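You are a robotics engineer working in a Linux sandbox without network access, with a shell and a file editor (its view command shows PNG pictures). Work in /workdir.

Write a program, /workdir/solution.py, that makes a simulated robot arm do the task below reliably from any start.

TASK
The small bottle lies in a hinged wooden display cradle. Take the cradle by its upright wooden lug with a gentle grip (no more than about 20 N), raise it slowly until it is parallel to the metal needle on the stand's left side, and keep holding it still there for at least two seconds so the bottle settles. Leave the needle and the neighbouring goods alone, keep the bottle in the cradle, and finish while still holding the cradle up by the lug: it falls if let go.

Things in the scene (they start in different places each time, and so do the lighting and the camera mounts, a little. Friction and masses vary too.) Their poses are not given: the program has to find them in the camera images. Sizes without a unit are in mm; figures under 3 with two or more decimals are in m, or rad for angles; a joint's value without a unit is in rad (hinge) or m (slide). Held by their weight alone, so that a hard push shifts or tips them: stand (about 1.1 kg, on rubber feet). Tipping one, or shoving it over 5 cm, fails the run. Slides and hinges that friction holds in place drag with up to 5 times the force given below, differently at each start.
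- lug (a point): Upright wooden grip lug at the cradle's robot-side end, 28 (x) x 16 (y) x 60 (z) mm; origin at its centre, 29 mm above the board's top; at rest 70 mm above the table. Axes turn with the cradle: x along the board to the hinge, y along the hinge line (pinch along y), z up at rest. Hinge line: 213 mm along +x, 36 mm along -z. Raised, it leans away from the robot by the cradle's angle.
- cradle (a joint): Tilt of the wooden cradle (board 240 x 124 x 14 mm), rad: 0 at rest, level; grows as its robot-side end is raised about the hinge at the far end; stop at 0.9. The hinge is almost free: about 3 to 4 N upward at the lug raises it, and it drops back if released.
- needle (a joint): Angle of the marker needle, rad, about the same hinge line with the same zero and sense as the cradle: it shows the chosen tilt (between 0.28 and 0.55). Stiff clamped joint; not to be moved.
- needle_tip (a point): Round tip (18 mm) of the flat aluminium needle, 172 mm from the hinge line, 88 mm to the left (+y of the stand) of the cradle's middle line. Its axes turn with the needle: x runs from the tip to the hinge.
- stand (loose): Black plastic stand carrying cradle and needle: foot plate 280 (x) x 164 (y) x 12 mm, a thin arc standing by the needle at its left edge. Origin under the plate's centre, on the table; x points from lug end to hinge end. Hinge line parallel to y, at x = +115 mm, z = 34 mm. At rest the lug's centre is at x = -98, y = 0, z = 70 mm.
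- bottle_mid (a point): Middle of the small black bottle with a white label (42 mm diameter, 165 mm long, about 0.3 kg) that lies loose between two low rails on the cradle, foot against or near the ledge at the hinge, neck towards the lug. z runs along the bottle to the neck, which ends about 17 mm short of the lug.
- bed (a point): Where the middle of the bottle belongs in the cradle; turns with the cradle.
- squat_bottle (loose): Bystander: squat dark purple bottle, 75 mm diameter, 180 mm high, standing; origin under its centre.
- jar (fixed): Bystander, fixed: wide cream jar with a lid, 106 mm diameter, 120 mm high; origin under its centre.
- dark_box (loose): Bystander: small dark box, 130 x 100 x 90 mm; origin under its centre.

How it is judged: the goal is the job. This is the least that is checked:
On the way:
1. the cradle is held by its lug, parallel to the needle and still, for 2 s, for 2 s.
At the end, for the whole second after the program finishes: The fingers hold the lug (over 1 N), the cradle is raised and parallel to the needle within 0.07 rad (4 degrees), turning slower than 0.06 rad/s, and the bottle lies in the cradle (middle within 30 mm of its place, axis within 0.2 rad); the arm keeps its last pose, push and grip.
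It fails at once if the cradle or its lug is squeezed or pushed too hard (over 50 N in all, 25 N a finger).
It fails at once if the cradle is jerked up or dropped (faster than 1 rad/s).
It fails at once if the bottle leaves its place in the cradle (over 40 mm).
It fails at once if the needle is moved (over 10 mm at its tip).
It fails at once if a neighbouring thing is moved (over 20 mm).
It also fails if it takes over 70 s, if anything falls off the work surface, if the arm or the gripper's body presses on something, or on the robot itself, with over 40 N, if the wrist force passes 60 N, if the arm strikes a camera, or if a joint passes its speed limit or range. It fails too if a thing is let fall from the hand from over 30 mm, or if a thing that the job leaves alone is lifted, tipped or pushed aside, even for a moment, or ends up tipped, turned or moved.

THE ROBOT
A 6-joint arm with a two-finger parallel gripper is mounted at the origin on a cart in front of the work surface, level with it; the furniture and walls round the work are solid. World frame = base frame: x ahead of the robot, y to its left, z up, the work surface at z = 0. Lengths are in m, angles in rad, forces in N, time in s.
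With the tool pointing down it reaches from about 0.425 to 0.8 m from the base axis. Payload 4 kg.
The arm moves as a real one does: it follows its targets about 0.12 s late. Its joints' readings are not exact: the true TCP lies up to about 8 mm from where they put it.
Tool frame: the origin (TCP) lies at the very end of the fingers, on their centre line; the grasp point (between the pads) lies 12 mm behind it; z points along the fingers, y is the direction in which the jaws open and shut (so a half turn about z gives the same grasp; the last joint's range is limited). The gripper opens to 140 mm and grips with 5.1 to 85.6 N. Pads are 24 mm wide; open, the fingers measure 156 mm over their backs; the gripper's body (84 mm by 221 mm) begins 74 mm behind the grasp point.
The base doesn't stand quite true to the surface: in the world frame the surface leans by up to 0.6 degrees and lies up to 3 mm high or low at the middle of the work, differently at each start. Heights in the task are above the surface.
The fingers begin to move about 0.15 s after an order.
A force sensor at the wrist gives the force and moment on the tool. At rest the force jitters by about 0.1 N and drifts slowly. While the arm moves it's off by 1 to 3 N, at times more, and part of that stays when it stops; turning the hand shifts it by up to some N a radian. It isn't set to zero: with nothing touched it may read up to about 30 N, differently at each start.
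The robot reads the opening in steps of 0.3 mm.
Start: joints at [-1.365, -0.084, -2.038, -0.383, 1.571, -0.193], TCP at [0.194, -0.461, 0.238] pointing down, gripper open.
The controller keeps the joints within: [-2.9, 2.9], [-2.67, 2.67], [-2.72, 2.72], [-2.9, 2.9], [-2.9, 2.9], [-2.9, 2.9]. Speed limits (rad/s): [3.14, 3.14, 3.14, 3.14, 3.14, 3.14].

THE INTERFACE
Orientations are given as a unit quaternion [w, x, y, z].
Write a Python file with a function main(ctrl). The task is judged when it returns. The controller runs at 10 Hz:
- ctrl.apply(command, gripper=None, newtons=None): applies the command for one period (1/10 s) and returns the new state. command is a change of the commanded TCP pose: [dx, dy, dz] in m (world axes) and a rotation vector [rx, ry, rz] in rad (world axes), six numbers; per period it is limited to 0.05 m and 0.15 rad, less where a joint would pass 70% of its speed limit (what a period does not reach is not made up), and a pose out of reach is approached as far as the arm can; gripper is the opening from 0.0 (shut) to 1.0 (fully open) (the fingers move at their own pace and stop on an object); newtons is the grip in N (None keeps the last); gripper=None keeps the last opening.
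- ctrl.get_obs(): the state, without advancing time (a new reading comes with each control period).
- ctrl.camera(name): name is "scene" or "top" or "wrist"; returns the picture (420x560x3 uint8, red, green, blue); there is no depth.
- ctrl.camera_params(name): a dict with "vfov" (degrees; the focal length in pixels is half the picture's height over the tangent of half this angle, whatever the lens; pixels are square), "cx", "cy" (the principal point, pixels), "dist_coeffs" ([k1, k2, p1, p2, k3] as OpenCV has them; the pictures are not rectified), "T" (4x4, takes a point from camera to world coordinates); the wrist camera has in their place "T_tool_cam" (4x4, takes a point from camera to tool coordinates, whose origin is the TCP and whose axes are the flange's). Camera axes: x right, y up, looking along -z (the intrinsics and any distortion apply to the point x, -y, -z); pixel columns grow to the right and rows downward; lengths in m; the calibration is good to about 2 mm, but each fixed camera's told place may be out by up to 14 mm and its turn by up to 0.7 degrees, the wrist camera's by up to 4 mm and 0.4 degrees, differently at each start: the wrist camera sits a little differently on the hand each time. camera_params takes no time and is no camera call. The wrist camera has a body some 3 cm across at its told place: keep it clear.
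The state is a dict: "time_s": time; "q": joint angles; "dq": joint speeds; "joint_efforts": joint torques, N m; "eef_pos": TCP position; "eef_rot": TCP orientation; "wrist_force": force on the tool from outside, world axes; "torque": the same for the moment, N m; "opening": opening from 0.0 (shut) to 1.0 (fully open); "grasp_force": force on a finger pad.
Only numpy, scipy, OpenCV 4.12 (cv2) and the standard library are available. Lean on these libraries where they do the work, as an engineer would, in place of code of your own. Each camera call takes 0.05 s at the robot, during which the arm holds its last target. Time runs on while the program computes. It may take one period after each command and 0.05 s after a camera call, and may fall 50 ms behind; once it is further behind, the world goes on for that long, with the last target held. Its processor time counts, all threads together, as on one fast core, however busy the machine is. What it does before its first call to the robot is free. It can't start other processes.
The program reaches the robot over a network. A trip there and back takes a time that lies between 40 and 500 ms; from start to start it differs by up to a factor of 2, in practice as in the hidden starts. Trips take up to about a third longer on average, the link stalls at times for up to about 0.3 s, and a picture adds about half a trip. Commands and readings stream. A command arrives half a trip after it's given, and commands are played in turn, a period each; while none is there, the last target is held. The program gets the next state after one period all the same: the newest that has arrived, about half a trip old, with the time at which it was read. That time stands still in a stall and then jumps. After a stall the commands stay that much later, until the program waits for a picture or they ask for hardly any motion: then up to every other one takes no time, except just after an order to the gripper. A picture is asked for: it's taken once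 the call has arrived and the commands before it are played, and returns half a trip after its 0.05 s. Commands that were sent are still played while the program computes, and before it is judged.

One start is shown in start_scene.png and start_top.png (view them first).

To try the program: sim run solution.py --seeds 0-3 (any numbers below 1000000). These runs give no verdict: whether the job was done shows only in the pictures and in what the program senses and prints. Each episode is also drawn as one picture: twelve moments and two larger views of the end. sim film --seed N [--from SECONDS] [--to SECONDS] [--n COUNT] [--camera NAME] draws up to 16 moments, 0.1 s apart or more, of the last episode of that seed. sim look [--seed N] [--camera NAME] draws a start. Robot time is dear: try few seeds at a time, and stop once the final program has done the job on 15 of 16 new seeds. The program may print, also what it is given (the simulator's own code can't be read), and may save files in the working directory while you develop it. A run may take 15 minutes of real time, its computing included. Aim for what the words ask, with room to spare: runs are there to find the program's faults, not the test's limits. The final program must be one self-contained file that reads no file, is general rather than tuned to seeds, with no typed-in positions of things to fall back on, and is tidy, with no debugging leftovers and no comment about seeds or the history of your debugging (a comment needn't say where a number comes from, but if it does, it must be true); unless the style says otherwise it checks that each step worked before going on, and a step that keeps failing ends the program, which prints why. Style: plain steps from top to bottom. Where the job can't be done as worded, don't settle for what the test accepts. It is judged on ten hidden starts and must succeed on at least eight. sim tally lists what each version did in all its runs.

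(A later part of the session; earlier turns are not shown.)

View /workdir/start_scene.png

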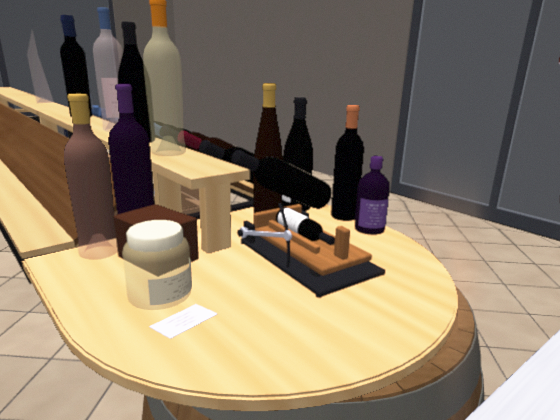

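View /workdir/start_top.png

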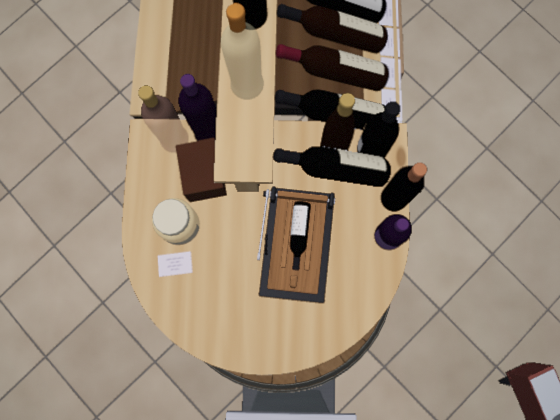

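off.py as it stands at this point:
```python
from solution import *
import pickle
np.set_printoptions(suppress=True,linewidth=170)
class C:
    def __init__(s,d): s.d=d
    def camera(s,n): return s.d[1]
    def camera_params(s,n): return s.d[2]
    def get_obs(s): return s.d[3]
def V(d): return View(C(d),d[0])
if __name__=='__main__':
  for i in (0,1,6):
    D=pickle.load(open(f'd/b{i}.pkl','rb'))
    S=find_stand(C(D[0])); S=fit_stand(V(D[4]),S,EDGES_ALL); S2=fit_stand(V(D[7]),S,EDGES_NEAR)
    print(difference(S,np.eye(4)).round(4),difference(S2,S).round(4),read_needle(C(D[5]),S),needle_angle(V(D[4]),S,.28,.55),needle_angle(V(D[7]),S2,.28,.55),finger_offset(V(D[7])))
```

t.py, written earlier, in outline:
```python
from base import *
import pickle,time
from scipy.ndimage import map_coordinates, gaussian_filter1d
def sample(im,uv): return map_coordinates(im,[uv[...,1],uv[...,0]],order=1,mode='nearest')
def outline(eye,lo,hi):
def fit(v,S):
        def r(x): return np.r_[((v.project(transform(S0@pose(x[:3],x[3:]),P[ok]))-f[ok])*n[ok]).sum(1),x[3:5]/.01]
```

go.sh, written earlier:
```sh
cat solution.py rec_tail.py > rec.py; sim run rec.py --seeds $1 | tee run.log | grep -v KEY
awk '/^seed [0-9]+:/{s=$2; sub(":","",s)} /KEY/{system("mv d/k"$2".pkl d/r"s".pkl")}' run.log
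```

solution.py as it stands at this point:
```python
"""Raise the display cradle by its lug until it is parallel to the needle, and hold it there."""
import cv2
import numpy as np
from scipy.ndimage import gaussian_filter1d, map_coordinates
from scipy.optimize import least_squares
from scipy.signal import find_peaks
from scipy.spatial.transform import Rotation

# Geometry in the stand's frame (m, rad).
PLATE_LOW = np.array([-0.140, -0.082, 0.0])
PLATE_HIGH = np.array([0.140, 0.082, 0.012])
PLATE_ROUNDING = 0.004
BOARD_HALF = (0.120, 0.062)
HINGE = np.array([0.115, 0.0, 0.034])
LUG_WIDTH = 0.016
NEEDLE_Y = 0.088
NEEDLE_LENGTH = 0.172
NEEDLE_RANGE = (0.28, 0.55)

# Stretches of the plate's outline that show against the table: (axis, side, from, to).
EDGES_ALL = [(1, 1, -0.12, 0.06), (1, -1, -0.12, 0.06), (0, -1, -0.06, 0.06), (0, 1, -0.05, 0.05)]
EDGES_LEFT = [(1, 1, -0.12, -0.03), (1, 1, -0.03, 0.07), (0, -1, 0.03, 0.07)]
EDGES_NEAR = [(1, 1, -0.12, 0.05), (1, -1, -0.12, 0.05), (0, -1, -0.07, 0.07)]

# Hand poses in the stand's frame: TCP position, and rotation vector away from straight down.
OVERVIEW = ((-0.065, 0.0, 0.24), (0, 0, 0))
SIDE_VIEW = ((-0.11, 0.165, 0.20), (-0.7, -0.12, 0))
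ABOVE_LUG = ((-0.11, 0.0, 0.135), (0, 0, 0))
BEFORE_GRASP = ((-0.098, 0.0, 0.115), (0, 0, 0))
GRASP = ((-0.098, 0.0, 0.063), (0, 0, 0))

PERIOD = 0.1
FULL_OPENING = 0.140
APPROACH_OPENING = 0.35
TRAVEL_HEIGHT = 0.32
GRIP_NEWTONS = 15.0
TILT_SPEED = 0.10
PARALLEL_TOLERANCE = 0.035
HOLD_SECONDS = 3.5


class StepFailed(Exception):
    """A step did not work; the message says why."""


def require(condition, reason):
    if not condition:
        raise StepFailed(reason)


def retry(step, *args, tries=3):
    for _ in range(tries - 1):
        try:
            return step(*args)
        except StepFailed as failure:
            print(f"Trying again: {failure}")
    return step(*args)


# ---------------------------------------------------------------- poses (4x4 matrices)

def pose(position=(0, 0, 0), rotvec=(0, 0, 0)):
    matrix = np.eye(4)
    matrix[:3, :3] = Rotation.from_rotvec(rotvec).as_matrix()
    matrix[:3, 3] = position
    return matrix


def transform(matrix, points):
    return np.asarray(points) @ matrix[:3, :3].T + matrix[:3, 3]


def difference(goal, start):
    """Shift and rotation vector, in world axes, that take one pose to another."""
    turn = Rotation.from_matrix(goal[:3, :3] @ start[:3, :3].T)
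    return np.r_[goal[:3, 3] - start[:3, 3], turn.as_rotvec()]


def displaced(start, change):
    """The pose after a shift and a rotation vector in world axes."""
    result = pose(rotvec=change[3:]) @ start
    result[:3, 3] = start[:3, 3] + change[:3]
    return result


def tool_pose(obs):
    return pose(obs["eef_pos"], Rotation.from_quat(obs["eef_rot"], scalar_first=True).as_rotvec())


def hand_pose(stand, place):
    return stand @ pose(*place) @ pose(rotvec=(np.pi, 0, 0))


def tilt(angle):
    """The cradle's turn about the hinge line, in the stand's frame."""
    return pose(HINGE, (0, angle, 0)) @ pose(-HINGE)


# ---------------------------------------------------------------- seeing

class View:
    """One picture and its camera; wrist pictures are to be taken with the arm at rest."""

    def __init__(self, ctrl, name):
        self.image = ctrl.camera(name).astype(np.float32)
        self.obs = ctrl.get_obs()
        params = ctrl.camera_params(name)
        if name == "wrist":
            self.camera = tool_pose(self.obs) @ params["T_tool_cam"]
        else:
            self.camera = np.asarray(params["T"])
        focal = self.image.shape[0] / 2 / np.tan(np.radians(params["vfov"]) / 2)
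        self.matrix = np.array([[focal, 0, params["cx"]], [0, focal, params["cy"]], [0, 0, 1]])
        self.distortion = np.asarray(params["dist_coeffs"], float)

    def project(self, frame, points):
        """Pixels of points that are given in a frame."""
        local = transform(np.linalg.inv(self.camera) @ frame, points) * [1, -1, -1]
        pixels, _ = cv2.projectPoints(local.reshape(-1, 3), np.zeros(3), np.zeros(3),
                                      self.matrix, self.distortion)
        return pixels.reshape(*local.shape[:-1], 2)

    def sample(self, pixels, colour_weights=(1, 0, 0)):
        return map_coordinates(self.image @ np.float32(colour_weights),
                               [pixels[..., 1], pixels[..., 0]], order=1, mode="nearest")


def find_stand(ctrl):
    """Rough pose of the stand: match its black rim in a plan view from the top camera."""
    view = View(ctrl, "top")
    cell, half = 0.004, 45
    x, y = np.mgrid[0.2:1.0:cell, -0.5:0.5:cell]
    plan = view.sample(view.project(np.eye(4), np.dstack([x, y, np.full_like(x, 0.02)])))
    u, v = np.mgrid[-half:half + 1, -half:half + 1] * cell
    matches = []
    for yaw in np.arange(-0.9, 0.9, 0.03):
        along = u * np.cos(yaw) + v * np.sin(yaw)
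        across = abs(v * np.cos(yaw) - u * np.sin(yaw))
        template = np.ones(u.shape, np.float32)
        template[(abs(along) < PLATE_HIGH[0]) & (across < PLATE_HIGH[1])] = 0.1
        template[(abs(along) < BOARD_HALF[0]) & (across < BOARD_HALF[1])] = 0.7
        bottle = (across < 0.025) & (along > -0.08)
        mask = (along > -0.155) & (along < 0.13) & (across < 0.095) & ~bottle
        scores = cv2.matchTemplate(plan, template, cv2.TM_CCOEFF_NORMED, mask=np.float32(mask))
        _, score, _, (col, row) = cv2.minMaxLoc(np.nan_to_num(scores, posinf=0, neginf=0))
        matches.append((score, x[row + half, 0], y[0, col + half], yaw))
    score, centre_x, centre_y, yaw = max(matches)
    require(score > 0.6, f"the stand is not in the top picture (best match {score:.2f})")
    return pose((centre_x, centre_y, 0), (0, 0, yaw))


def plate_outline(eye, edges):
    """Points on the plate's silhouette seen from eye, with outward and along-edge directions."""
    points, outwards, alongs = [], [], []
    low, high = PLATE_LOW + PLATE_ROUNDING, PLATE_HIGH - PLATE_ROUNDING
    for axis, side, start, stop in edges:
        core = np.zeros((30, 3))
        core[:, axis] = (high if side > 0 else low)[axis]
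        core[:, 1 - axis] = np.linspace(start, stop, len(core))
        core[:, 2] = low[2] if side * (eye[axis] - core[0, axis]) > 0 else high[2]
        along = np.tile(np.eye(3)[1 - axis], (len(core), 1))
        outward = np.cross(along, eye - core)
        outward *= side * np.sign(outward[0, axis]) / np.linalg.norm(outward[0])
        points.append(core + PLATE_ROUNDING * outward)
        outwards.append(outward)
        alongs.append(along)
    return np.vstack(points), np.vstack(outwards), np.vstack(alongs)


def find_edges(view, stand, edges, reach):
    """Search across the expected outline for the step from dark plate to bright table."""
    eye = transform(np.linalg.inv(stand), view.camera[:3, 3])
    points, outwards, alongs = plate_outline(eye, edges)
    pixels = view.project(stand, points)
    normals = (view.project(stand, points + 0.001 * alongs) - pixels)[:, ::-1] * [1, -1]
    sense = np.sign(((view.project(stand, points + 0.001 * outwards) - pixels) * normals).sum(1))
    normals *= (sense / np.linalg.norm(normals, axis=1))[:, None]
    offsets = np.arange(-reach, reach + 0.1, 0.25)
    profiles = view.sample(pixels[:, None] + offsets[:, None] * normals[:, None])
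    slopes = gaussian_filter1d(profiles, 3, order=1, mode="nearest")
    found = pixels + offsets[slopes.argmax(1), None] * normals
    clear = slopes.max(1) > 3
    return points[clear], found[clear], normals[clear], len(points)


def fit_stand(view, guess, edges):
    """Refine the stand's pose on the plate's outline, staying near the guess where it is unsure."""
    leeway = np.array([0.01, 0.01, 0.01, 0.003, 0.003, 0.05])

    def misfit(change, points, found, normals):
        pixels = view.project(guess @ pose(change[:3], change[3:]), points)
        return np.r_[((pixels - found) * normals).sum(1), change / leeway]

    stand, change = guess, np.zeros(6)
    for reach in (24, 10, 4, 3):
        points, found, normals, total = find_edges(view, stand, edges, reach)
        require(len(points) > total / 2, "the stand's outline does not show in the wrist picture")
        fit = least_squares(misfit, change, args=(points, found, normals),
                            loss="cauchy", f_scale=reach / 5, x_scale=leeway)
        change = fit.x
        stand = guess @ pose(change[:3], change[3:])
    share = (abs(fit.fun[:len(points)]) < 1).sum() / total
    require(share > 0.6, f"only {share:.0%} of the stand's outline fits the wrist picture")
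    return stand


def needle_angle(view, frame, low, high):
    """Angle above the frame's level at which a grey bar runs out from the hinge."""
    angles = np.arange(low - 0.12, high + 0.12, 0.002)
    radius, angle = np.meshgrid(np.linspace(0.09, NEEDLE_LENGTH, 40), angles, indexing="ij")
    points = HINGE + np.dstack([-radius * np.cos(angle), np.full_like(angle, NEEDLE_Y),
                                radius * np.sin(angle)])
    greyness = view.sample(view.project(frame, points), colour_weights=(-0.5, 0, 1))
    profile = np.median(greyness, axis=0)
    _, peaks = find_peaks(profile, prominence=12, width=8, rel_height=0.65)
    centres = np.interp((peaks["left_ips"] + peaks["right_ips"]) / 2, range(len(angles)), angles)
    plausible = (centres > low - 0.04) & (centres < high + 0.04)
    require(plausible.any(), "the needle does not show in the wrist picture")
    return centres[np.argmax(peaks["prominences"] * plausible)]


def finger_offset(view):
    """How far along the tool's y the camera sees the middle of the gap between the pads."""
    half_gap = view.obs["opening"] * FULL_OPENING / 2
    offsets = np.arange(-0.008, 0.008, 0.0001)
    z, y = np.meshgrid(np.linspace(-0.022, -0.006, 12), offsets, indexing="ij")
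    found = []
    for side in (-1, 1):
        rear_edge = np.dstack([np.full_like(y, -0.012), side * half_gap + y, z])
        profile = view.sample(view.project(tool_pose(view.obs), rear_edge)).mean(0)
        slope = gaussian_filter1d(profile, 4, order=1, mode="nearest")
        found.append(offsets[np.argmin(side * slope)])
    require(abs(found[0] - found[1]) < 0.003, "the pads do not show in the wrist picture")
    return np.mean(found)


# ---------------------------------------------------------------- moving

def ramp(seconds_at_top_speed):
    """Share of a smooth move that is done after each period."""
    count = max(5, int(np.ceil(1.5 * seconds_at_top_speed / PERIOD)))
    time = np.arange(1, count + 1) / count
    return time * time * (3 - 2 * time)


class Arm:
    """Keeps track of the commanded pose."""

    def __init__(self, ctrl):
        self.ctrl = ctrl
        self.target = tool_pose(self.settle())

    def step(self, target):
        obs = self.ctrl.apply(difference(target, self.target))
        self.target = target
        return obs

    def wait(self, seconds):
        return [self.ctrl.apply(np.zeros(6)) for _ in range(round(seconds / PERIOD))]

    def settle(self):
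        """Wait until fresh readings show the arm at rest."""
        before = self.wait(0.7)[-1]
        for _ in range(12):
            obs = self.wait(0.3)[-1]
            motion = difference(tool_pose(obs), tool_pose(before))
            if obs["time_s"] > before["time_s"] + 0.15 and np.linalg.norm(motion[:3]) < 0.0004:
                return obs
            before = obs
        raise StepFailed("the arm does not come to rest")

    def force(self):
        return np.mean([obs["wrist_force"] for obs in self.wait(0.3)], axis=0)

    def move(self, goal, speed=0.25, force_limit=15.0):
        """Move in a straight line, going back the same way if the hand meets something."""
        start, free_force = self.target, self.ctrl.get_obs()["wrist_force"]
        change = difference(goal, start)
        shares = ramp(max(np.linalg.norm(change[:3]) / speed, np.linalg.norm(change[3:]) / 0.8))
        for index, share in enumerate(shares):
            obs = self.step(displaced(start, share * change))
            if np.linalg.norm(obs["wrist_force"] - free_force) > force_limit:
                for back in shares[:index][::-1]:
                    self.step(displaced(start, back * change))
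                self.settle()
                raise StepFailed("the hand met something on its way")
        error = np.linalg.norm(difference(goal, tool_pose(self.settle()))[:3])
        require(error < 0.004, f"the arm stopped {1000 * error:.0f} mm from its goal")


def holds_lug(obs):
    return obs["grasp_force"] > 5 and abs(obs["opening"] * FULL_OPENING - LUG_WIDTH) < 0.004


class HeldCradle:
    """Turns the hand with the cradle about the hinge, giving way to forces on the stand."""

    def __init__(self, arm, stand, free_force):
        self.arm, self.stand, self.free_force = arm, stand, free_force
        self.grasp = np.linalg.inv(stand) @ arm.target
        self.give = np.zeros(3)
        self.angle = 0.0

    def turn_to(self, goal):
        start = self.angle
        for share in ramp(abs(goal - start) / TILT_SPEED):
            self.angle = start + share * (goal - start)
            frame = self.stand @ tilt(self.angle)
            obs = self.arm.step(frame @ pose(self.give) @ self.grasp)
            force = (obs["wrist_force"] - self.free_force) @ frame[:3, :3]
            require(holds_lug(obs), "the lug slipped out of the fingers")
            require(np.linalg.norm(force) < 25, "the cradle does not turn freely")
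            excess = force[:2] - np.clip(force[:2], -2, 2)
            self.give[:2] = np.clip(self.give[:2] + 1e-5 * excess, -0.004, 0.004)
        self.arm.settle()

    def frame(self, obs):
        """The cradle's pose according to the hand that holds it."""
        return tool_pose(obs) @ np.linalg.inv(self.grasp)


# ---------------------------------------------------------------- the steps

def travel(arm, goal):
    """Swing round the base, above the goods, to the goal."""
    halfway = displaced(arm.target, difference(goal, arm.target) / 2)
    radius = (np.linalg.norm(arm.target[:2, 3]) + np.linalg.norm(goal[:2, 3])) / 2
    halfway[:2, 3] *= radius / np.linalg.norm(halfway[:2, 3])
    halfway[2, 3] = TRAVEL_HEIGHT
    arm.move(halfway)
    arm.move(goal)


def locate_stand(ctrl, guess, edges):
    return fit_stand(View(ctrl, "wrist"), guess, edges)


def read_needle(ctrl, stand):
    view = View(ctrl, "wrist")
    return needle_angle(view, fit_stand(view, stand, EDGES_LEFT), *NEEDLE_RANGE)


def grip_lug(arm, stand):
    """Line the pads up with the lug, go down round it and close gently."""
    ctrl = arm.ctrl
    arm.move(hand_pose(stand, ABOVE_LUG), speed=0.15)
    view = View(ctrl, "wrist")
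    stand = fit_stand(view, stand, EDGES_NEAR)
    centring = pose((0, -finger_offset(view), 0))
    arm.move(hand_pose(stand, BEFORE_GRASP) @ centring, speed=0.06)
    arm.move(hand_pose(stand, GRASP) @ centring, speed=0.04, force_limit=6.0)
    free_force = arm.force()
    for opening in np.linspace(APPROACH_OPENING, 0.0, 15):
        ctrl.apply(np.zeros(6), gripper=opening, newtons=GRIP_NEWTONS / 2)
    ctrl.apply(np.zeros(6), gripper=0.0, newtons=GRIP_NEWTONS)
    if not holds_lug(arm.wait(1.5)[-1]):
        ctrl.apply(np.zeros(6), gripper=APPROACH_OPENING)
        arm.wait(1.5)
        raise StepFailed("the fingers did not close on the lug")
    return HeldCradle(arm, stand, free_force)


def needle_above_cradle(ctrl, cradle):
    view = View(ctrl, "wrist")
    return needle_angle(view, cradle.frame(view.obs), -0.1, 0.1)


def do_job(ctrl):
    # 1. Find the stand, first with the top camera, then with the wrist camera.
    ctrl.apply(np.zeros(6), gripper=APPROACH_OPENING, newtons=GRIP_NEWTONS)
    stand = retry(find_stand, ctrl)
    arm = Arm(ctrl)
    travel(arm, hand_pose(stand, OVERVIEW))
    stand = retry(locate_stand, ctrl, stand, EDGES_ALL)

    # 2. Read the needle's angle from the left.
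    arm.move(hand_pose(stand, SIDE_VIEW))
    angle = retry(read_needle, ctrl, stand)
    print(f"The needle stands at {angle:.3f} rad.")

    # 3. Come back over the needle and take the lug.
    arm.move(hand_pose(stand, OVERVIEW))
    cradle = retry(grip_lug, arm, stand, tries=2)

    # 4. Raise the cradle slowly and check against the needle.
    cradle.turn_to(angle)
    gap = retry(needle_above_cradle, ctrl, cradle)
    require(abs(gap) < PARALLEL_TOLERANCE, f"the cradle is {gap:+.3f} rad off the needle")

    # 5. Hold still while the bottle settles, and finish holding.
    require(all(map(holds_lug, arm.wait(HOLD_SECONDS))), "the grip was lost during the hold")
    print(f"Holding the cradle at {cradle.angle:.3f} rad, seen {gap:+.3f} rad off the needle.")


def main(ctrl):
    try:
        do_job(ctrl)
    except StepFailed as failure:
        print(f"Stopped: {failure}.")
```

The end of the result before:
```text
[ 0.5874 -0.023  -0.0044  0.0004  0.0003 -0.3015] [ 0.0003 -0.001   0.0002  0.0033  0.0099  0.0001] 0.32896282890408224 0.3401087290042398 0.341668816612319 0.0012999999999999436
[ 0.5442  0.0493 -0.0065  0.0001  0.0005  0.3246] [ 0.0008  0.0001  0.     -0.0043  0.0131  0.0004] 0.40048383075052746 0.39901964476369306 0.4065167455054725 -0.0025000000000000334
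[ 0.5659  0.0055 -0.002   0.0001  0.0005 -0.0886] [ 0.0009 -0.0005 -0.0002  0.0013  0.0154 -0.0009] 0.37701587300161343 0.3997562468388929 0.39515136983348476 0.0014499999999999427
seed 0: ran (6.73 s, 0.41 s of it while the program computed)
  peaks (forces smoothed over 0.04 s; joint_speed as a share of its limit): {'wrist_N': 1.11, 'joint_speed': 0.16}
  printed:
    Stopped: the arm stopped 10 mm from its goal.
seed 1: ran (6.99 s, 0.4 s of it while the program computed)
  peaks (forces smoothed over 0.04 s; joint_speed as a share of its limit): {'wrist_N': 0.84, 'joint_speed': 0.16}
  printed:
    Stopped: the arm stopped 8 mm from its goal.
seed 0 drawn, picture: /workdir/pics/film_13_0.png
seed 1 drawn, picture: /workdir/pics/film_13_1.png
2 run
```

```bash
cd /workdir; python3 -c "
from off import *
for i in (0,1):
  P,L=pickle.load(open(f'd/r{i}.pkl','rb'))
  for o in L[:16:2]+L[-12::3]: print(round(o['time_s'],2),o['eef_pos'].round(4),o['eef_rot'].round(4),o['q'].round(3))
  for d in pickle.load(open(f'd/b{i}.pkl','rb'))[:4]: print(d[3]['time_s'],d[3]['eef_pos'])
"
```

```text
0.28 [ 0.1931 -0.4557  0.2302] [-0.0067  0.8331 -0.553  -0.0068] [-1.364 -0.079 -2.047 -0.378  1.571 -0.192]
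1.16 [ 0.1931 -0.4557  0.2303] [-0.0066  0.8331 -0.553  -0.0067] [-1.364 -0.079 -2.047 -0.379  1.571 -0.192]
1.36 [ 0.1931 -0.4557  0.2303] [-0.0066  0.8331 -0.553  -0.0067] [-1.364 -0.079 -2.047 -0.379  1.571 -0.193]
1.56 [ 0.1931 -0.4557  0.2303] [-0.0066  0.8331 -0.553  -0.0067] [-1.364 -0.079 -2.047 -0.379  1.571 -0.192]
1.76 [ 0.1931 -0.4557  0.2303] [-0.0066  0.8331 -0.553  -0.0067] [-1.364 -0.079 -2.047 -0.379  1.571 -0.193]
1.95 [ 0.1931 -0.4557  0.2303] [-0.0066  0.8331 -0.553  -0.0067] [-1.364 -0.079 -2.047 -0.379  1.571 -0.192]
2.16 [ 0.1931 -0.4557  0.2303] [-0.0066  0.8331 -0.553  -0.0067] [-1.364 -0.079 -2.047 -0.379  1.571 -0.193]
2.36 [ 0.1982 -0.4547  0.2358] [-0.0034  0.8354 -0.5496 -0.0036] [-1.354 -0.088 -2.043 -0.375  1.571 -0.19 ]
3.76 [ 0.4148 -0.2974  0.3203] [ 0.0013  0.926  -0.3776  0.0045] [-0.811 -0.124 -1.81  -0.125  1.572 -0.037]
4.06 [ 0.4356 -0.2827  0.3276] [ 0.0014  0.9327 -0.3607  0.0045] [-0.761 -0.097 -1.763 -0.104  1.572 -0.023]
4.36 [ 0.4366 -0.2822  0.3281] [ 0.0016  0.9329 -0.3601  0.0044] [-0.759 -0.095 -1.759 -0.103  1.571 -0.022]
4.66 [ 0.4368 -0.2821  0.3281] [ 0.0016  0.933  -0.3599  0.0045] [-0.759 -0.095 -1.759 -0.103  1.571 -0.022]
0.175 [ 0.19312973 -0.4557803   0.2304322 ]
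0.825 [ 0.19312344 -0.4557138   0.2303328 ]
1.0917 [ 0.19312016 -0.45570342  0.23031716]
3.45 [ 0.19312126 -0.45571114  0.23032836]
0.32 [ 0.1931 -0.4561  0.2326] [-0.0049  0.8331 -0.5531 -0.005 ] [-1.365 -0.084 -2.047 -0.379  1.571 -0.193]
1.26 [ 0.1931 -0.4561  0.2326] [-0.0049  0.8331 -0.553  -0.005 ] [-1.365 -0.084 -2.047 -0.379  1.571 -0.193]
1.46 [ 0.1931 -0.4561  0.2326] [-0.0049  0.8331 -0.553  -0.005 ] [-1.365 -0.084 -2.047 -0.379  1.571 -0.193]
1.66 [ 0.1931 -0.4561  0.2326] [-0.0049  0.8331 -0.553  -0.005 ] [-1.365 -0.084 -2.047 -0.379  1.571 -0.193]
1.87 [ 0.1931 -0.4561  0.2326] [-0.0049  0.8331 -0.553  -0.005 ] [-1.365 -0.084 -2.047 -0.379  1.571 -0.193]
2.06 [ 0.1931 -0.4561  0.2326] [-0.0049  0.8331 -0.553  -0.005 ] [-1.365 -0.084 -2.047 -0.379  1.571 -0.193]
2.26 [ 0.1931 -0.4561  0.2326] [-0.0049  0.8331 -0.553  -0.005 ] [-1.365 -0.084 -2.047 -0.379  1.571 -0.193]
2.47 [ 0.1957 -0.4553  0.2353] [-0.0033  0.8354 -0.5496 -0.0035] [-1.359 -0.089 -2.046 -0.377  1.571 -0.195]
3.86 [ 0.3926 -0.2825  0.3161] [ 0.0002  0.968  -0.251   0.0039] [-0.825 -0.21  -1.893 -0.119  1.575 -0.318]
4.16 [ 0.4164 -0.262   0.3249] [ 0.      0.9771 -0.2129  0.0039] [-0.76  -0.185 -1.845 -0.096  1.575 -0.33 ]
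4.47 [ 0.4186 -0.2604  0.3257] [-0.      0.9779 -0.2093  0.0036] [-0.754 -0.181 -1.839 -0.093  1.575 -0.332]
4.76 [ 0.4188 -0.2603  0.3258] [ 0.      0.9779 -0.2091  0.0037] [-0.753 -0.181 -1.839 -0.093  1.575 -0.332]
0.2167 [ 0.19314397 -0.45609018  0.23263862]
0.9417 [ 0.19313984 -0.45607904  0.23263351]
1.2583 [ 0.19313632 -0.45608081  0.23263508]
3.7 [ 0.1931397  -0.45608148  0.23263739]
```

```bash
cd /workdir; python3 - <<'E'
s=open('solution.py').read()
s=s.replace("force_limit=15.0):","force_limit=15.0, tolerance=0.004):")
s=s.replace("""        error = np.linalg.norm(difference(goal, tool_pose(self.settle()))[:3])
        require(error < 0.004,""","""        self.target = tool_pose(self.settle())
        error = np.linalg.norm(difference(goal, self.target)[:3])
        require(error < tolerance,""")
s=s.replace("    arm.move(halfway)\n","    arm.move(halfway, tolerance=0.03)  # Until it first moves, the arm hangs off its target.\n")
s=s.replace("0.003, 0.003, 0.05]","0.008, 0.008, 0.05]")
open('solution.py','w').write(s)
E
bash go.sh 0,1
```

```text
seed 0: ran (31.89 s, 0.41 s of it while the program computed)
  peaks (forces smoothed over 0.04 s; joint_speed as a share of its limit): {'wrist_N': 6.74, 'joint_speed': 0.24}
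  printed:
    The needle stands at 0.328 rad.
    Stopped: the cradle is +0.042 rad off the needle.
seed 1: ran (36.86 s, 0.4 s of it while the program computed)
  peaks (forces smoothed over 0.04 s; joint_speed as a share of its limit): {'wrist_N': 5.99, 'joint_speed': 0.26}
  printed:
    The needle stands at 0.394 rad.
    Holding the cradle at 0.394 rad, seen +0.032 rad off the needle.
seed 0 drawn, picture: /workdir/pics/film_15_0.png
seed 1 drawn, picture: /workdir/pics/film_15_1.png
2 run
```

```bash
cd /workdir; cat > lg.py <<'E'
from off import *
import sys
rows=[]
for i in sys.argv[1:]:
  P,L=pickle.load(open(f'd/r{i}.pkl','rb'))
  t0=P[4][3]['time_s']; f0=P[4][3]['wrist_force']
  for o in [o for o in L if o['time_s']>t0+4][::4]: print(round(o['time_s'],1),o['eef_pos'].round(4),((o['wrist_force']-f0)@tool_pose(o)[:3,:3]).round(1),round(o['opening']*140,1),round(o['grasp_force'],1))
  rows.append(np.hstack([P[k][1] for k in (3,4,-1,-2)]))
cv2.imwrite('o.png',np.vstack(rows)[...,::-1])
E
python3 lg.py 0 1
```

View /workdir/o.png

View /workdir/pics/film_15_1.png

```text
19.7 [0.4949 0.0056 0.0596] [-0.  -0.2  0.2] 49.1 0.0
20.1 [0.4949 0.0056 0.0595] [ 0.  -0.3  0. ] 49.1 0.0
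20.5 [0.4949 0.0056 0.0595] [ 0.  -0.3  0. ] 49.1 0.0
20.9 [0.4948 0.0057 0.0594] [ 0.1 -0.2  0. ] 49.1 0.0
21.3 [0.4948 0.0057 0.0594] [-0.  -0.3  0. ] 36.0 0.0
21.7 [0.4948 0.0057 0.0594] [ 0.  -0.3  0.1] 22.1 0.0
22.1 [0.4946 0.005  0.0594] [-1.7  2.1 -1.9] 15.9 7.5
22.5 [0.4946 0.005  0.0594] [-1.5  2.  -1.7] 15.9 15.0
22.9 [0.4946 0.005  0.0594] [-1.7  2.  -1.8] 15.9 15.0
23.3 [0.4946 0.005  0.0594] [-1.6  2.  -1.7] 15.9 15.0
23.7 [0.4946 0.005  0.0594] [-1.6  2.1 -1.8] 15.9 15.0
24.1 [0.4946 0.005  0.0594] [ 0.4  2.2 -0.5] 15.9 15.0
24.5 [0.4948 0.0052 0.0619] [2.1 3.9 2.6] 15.9 15.0
24.9 [0.4956 0.0051 0.0665] [0.4 3.7 2.5] 15.9 15.0
25.3 [0.4966 0.0048 0.0724] [-1.2  4.7  2.1] 15.9 15.0
25.7 [0.4981 0.0043 0.0796] [-3.2  3.9  1.6] 15.9 15.0
26.1 [0.5    0.0037 0.0872] [-3.4  3.9  0.8] 15.9 15.0
26.5 [0.5023 0.003  0.0954] [-3.1  3.6  1.3] 15.9 15.0
26.9 [0.505  0.0021 0.1037] [-5.   2.9  1.8] 15.9 15.0
27.3 [0.5069 0.0015 0.1091] [-3.4  2.4  2. ] 15.9 15.0
27.7 [0.5093 0.0008 0.1151] [-5.8  2.2  1.6] 15.9 15.0
28.1 [0.5115 0.0001 0.1205] [-5.6  2.2  0.5] 15.9 15.0
28.4 [ 0.5131 -0.0004  0.124 ] [-5.3  2.2  0.8] 15.9 15.0
28.9 [ 0.5141 -0.0008  0.1262] [-4.2  1.7  1.4] 15.9 15.0
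29.3 [ 0.5143 -0.0008  0.1265] [-4.6  1.   1.1] 15.9 15.1
20.0 [0.4545 0.0161 0.0582] [-0.1  0.2 -0. ] 49.1 0.0
20.4 [0.4544 0.0161 0.0581] [-0.1  0.2  0. ] 49.1 0.0
20.8 [0.4544 0.0161 0.0581] [-0.1  0.1 -0. ] 49.1 0.0
21.2 [0.4543 0.0161 0.0581] [-0.1  0.1 -0. ] 49.1 0.0
21.6 [0.4543 0.0161 0.0581] [-0.1  0.2  0. ] 40.1 0.0
22.0 [0.4543 0.0161 0.0581] [-0.1  0.2  0. ] 25.9 0.0
22.4 [0.4544 0.0155 0.0581] [0.6 1.7 0.6] 15.9 7.5
22.8 [0.4544 0.0155 0.0581] [1.  2.1 1. ] 15.9 15.0
23.2 [0.4544 0.0155 0.0581] [1.  2.1 1. ] 15.9 15.0
23.6 [0.4544 0.0155 0.0581] [1.  2.  1.1] 15.9 15.0
24.0 [0.4544 0.0155 0.0581] [1.  2.1 1.1] 15.9 15.0
24.4 [0.4544 0.0155 0.0581] [1.3 2.2 0.7] 15.9 15.0
24.8 [0.4542 0.0158 0.0593] [2.2 3.1 3.1] 15.9 15.0
25.2 [0.4547 0.0159 0.0628] [-0.2  3.8  2.5] 15.9 15.0
25.6 [0.4556 0.0164 0.0678] [-2.9  3.1  2.3] 15.9 15.0
26.0 [0.457 0.017 0.074] [-3.6  2.2  2.5] 15.9 15.0
26.4 [0.4586 0.0175 0.0811] [-4.4  2.2  2.6] 15.9 15.0
26.8 [0.4606 0.0181 0.0888] [-4.4  2.7  1.6] 15.9 15.0
27.2 [0.4629 0.0187 0.0964] [-3.8  2.9  1.8] 15.9 15.0
27.6 [0.466  0.0199 0.1049] [-3.1  2.5  2.8] 15.9 15.0
28.0 [0.4689 0.0208 0.1125] [-5.   2.   2.1] 15.9 15.0
28.4 [0.472  0.0218 0.1193] [-3.2  2.6  2.2] 15.9 15.0
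28.8 [0.475  0.0227 0.1258] [-4.3  1.5  1.4] 15.9 15.0
29.2 [0.4776 0.0235 0.1308] [-4.9  1.1  1.7] 15.9 15.0
29.6 [0.4795 0.0241 0.1345] [-4.4  1.5  1.4] 15.9 15.0
30.0 [0.4808 0.0245 0.1368] [-4.2  1.4  1.4] 15.9 15.0
30.4 [0.4811 0.0247 0.1375] [-2.1  1.8  2.2] 15.9 15.0
30.8 [0.4811 0.0247 0.1375] [-0.9  1.8  2.5] 15.9 15.0
31.5 [0.4811 0.0247 0.1375] [0.4 1.8 2.6] 15.9 15.0
31.9 [0.4811 0.0247 0.1375] [0.9 1.8 2.6] 15.9 15.0
32.3 [0.4811 0.0247 0.1375] [0.7 1.9 2.6] 15.9 15.0
32.7 [0.4811 0.0247 0.1375] [0.7 1.8 2.6] 15.9 15.0
33.1 [0.4811 0.0247 0.1375] [0.8 1.8 2.7] 15.9 15.0
33.5 [0.4811 0.0247 0.1375] [0.8 1.8 2.7] 15.9 15.0
33.9 [0.4811 0.0247 0.1375] [0.8 1.8 2.6] 15.9 15.0
34.3 [0.4811 0.0247 0.1375] [0.7 1.9 2.7] 15.9 15.0
34.7 [0.4811 0.0247 0.1375] [0.7 1.9 2.7] 15.9 15.0
```

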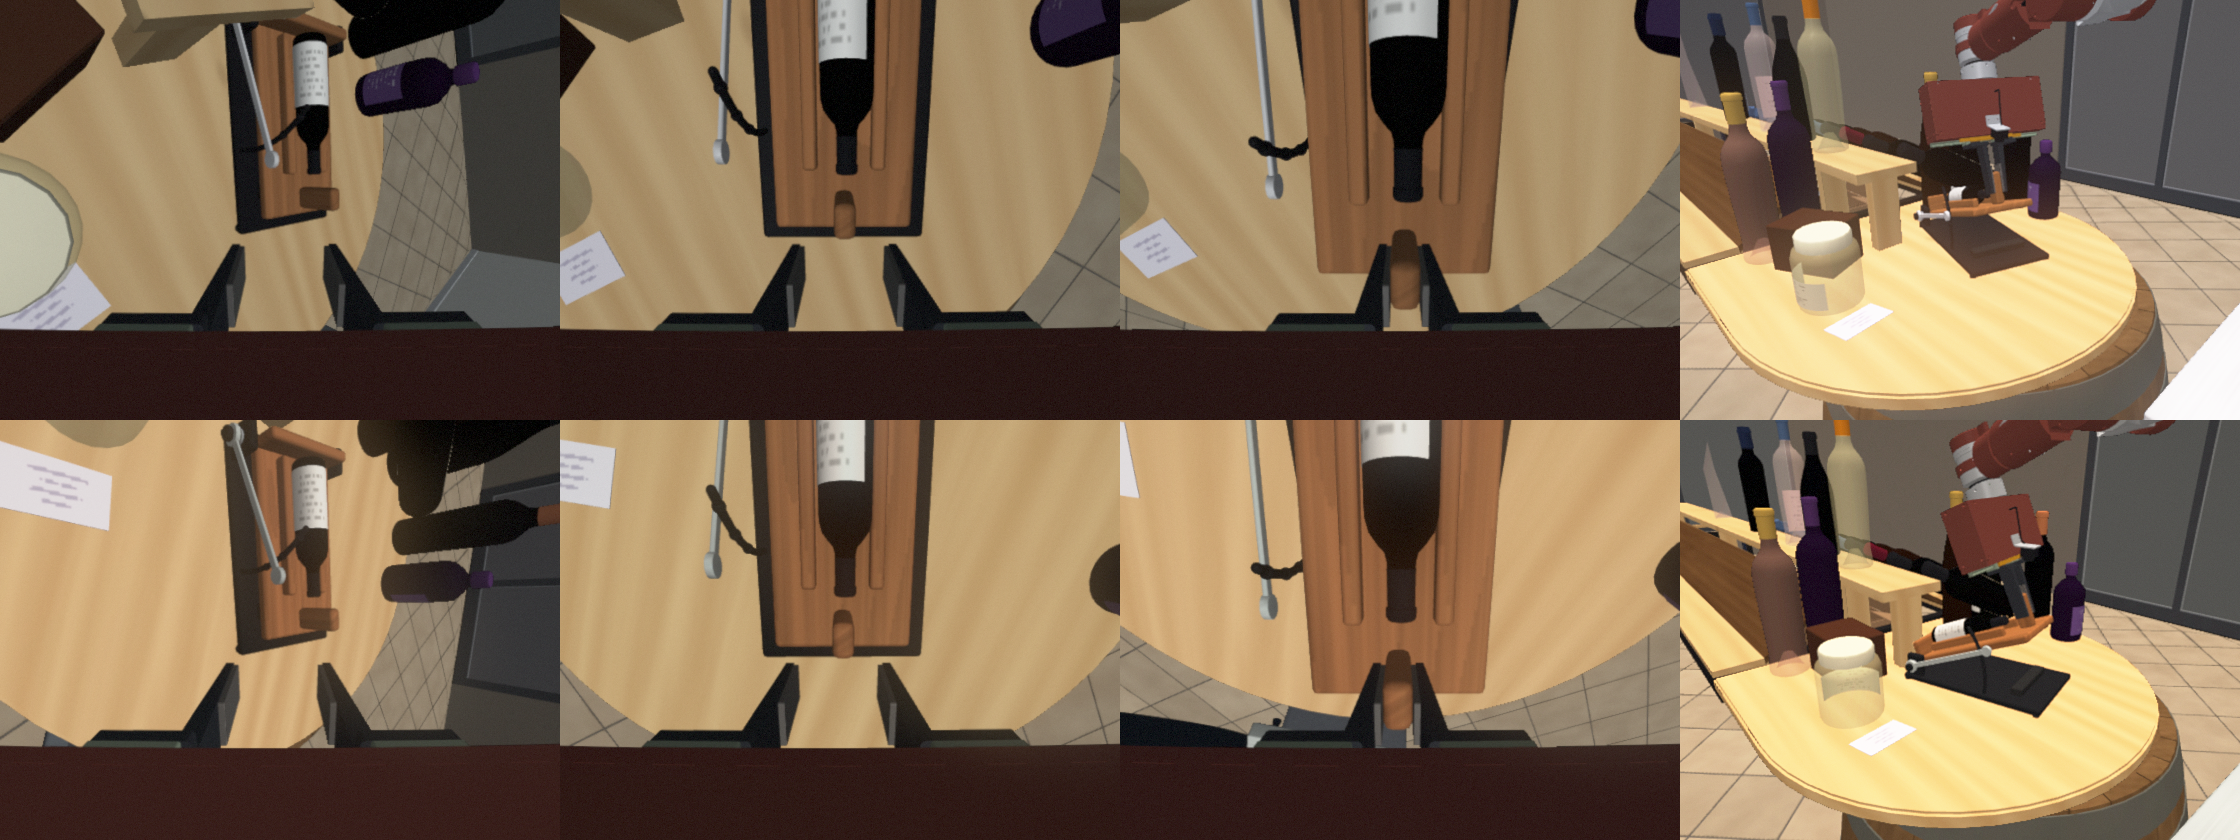

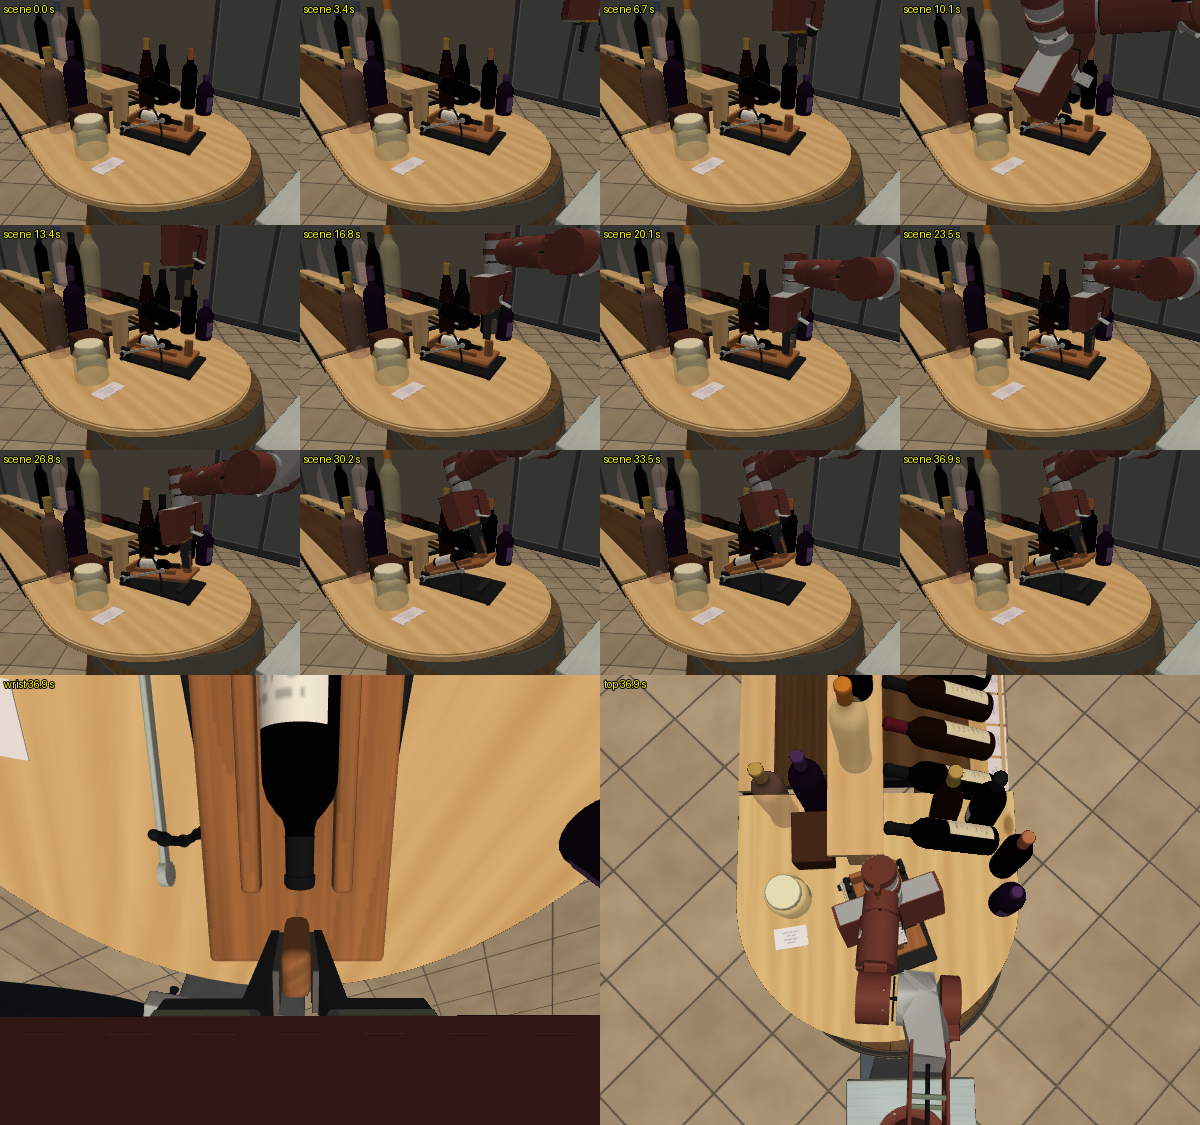

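```bash
cd /workdir; python3 - <<'E'
import re
s=open('solution.py').read()
def rep(a,b):
    global s
    assert a in s,a
    s=s.replace(a,b)
rep('import cv2\n','from collections import namedtuple\n\nimport cv2\n')
rep(s[s.index('PLATE_LOW ='):s.index('HINGE =')],'''Slab = namedtuple("Slab", "name low high rounding")
PLATE = Slab("stand", (-0.140, -0.082, 0.0), (0.140, 0.082, 0.012), 0.004)
BOARD = Slab("cradle", (-0.120, -0.062, 0.027), (0.120, 0.062, 0.041), 0.004)
''')
rep("# Stretches of the plate's outline that show","# Stretches of outline that show")
rep("\n\n# Hand poses","\nEDGES_RAISED = [(1, 1, -0.11, -0.055), (1, -1, -0.11, -0.055),\n                (0, -1, -0.055, -0.03), (0, -1, 0.03, 0.055)]\n\n# Hand poses")
rep("PLATE_HIGH[","PLATE.high[");rep("BOARD_HALF[","BOARD.high[")
rep('def plate_outline(eye, edges):\n    """Points on the plate\'s','def outline(eye, slab, edges):\n    """Points on a slab\'s')
rep("PLATE_LOW + PLATE_ROUNDING, PLATE_HIGH - PLATE_ROUNDING","np.add(slab.low, slab.rounding), np.subtract(slab.high, slab.rounding)")
rep("PLATE_ROUNDING","slab.rounding")
a,b=s.index('def find_edges'),s.index('def needle_angle')
t=s[a:b].replace("def find_edges(view, stand, edges","def find_edges(view, stand, slab, edges").replace("= find_edges(view, stand, edges","= find_edges(view, stand, slab, edges").replace("plate_outline(eye, edges)","outline(eye, slab, edges)").replace("dark plate","dark slab")
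t=t.replace("def fit_stand(view, guess, edges)","def fit_slab(view, guess, slab, edges)").replace("the stand's pose on the plate's outline","a slab's pose on its outline")
t=t.replace('"the stand\'s outline does not show in the wrist picture"','f"the {slab.name}\'s outline does not show"').replace("the stand's","the {slab.name}'s")
t=re.sub(r'\bstand\b','frame',t).replace("* normals[:, None])","* normals[:, None], (0, 0.5, 0.5))").replace("max(1) > 3","max(1) > 1.5")
s=s[:a]+t+s[b:]
rep('fit_stand(View(ctrl, "wrist"), guess, edges)','fit_slab(View(ctrl, "wrist"), guess, PLATE, EDGES_ALL)')
rep("locate_stand(ctrl, guess, edges)","locate_stand(ctrl, guess)");rep("ctrl, stand, EDGES_ALL)","ctrl, stand)")
rep("fit_stand(view, stand, ","fit_slab(view, stand, PLATE, ")
rep("    return needle_angle(view, cradle.frame(view.obs), -0.1, 0.1)","    board = fit_slab(view, cradle.frame(view.obs), BOARD, EDGES_RAISED)\n    return needle_angle(view, board, -0.1, 0.1)")
open('solution.py','w').write(s)
E
cat > an.py <<'E'
from off import *
import sys
from t import box
rows=[]
for i in sys.argv[1:]:
  P,L=pickle.load(open(f'd/r{i}.pkl','rb')); S0=find_stand(C(P[1]))
  for r in (.002,.003,.006,.004):
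    pl=PLATE._replace(rounding=r); bo=BOARD._replace(rounding=r)
    S=fit_slab(V(P[2]),S0,pl,EDGES_ALL); S1=fit_slab(V(P[3]),S,pl,EDGES_LEFT); S2=fit_slab(V(P[4]),S,pl,EDGES_NEAR)
    a=[needle_angle(V(P[k]),s,.28,.55) for k,s in ((2,S),(3,S1),(3,S),(4,S2))]
    B=fit_slab(V(P[-1]),S2@tilt(a[1]),bo,EDGES_RAISED)
    print(i,r,np.round(a,3),'gap',round(needle_angle(V(P[-1]),B,-.1,.1),3),difference(np.linalg.inv(S2@tilt(a[1]))@B,np.eye(4)).round(4),difference(np.linalg.inv(S)@S1,np.eye(4)).round(4),difference(np.linalg.inv(S)@S2,np.eye(4)).round(4))
  v=V(P[-2]); Ss=fit_slab(v,S,PLATE,[(1,1,-.13,.03),(0,-1,-.07,.07),(1,-1,-.13,-.03)])
  k=6; im=cv2.resize(P[-2][1],None,fx=k,fy=k,interpolation=cv2.INTER_CUBIC)
  class W: project=lambda p:v.project(np.eye(4),p)
  box(im,W,Ss,PLATE.low,PLATE.high,(0,255,0),k); F=Ss@tilt(a[1]); box(im,W,F,BOARD.low,BOARD.high,(0,255,255),k); box(im,W,F,(-.057,.088,.034),(.115,.0881,.0341),(255,0,0),k)
  c=(v.project(Ss,np.array([[0,0,.06]]))[0]*k).astype(int)
  rows.append(np.hstack([im[c[1]-400:c[1]+400,c[0]-600:c[0]+600],cv2.resize(P[-1][1][140:300,130:290],None,fx=5,fy=5,interpolation=cv2.INTER_CUBIC)]))
cv2.imwrite('o.png',np.vstack(rows)[...,::-1])
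E
python3 an.py 0 1
```

View /workdir/o.png

```text
0 0.002 [0.351 0.322 0.394 0.359] gap 0.038 [-0.0007  0.0001  0.0025  0.0006  0.0011 -0.0003] [ 0.0022 -0.006   0.0014  0.0001  0.0001  0.0049] [ 0.0006 -0.0011 -0.      0.0039  0.0068 -0.0005]
0 0.003 [0.344 0.325 0.387 0.353] gap 0.032 [-0.0004  0.0001  0.0021  0.0005  0.0006 -0.0004] [ 0.0022 -0.0051  0.0014  0.0001  0.0001  0.0049] [ 0.0005 -0.0011  0.      0.0039  0.0062 -0.0002]
0 0.006 [0.327 0.334 0.368 0.336] gap 0.016 [ 0.0007  0.0001  0.0004  0.0006 -0.0003 -0.0001] [ 0.002  -0.0025  0.0008  0.0001  0.0001  0.0053] [ 0.0006 -0.0011  0.      0.0039  0.0066 -0.0004]
0 0.004 [0.338 0.328 0.381 0.347] gap 0.027 [-0.      0.0002  0.0015  0.0005  0.0004 -0.0003] [ 0.0021 -0.0041  0.0013  0.0001  0.0001  0.0054] [ 0.0006 -0.0011 -0.      0.0042  0.0068 -0.0003]
1 0.002 [0.415 0.389 0.453 0.424] gap 0.032 [-0.0008  0.      0.0022  0.0006  0.0026 -0.0016] [ 0.0013 -0.0059  0.0016 -0.0002  0.0007  0.0089] [ 0.0009  0.      0.0001  0.0029  0.0121 -0.0001]
1 0.003 [0.408 0.392 0.448 0.417] gap 0.027 [-0.0005 -0.      0.0017  0.0009  0.0017 -0.0015] [ 0.0013 -0.005   0.0016 -0.0002  0.0007  0.0092] [0.0009 0.     0.0001 0.0026 0.0129 0.0001]
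1 0.006 [0.39  0.4   0.429 0.4  ] gap 0.012 [ 0.0007 -0.      0.0004  0.0002 -0.0002 -0.0018] [ 0.0012 -0.0024  0.001  -0.0002  0.0006  0.0094] [ 0.001  -0.      0.0001  0.0029  0.0135 -0.0001]
1 0.004 [0.402 0.394 0.442 0.412] gap 0.023 [-0.0001 -0.      0.0013  0.0009  0.0013 -0.0018] [ 0.0013 -0.0041  0.0015 -0.0001  0.0006  0.0092] [ 0.0009 -0.      0.0001  0.0028  0.0129 -0.0002]
```

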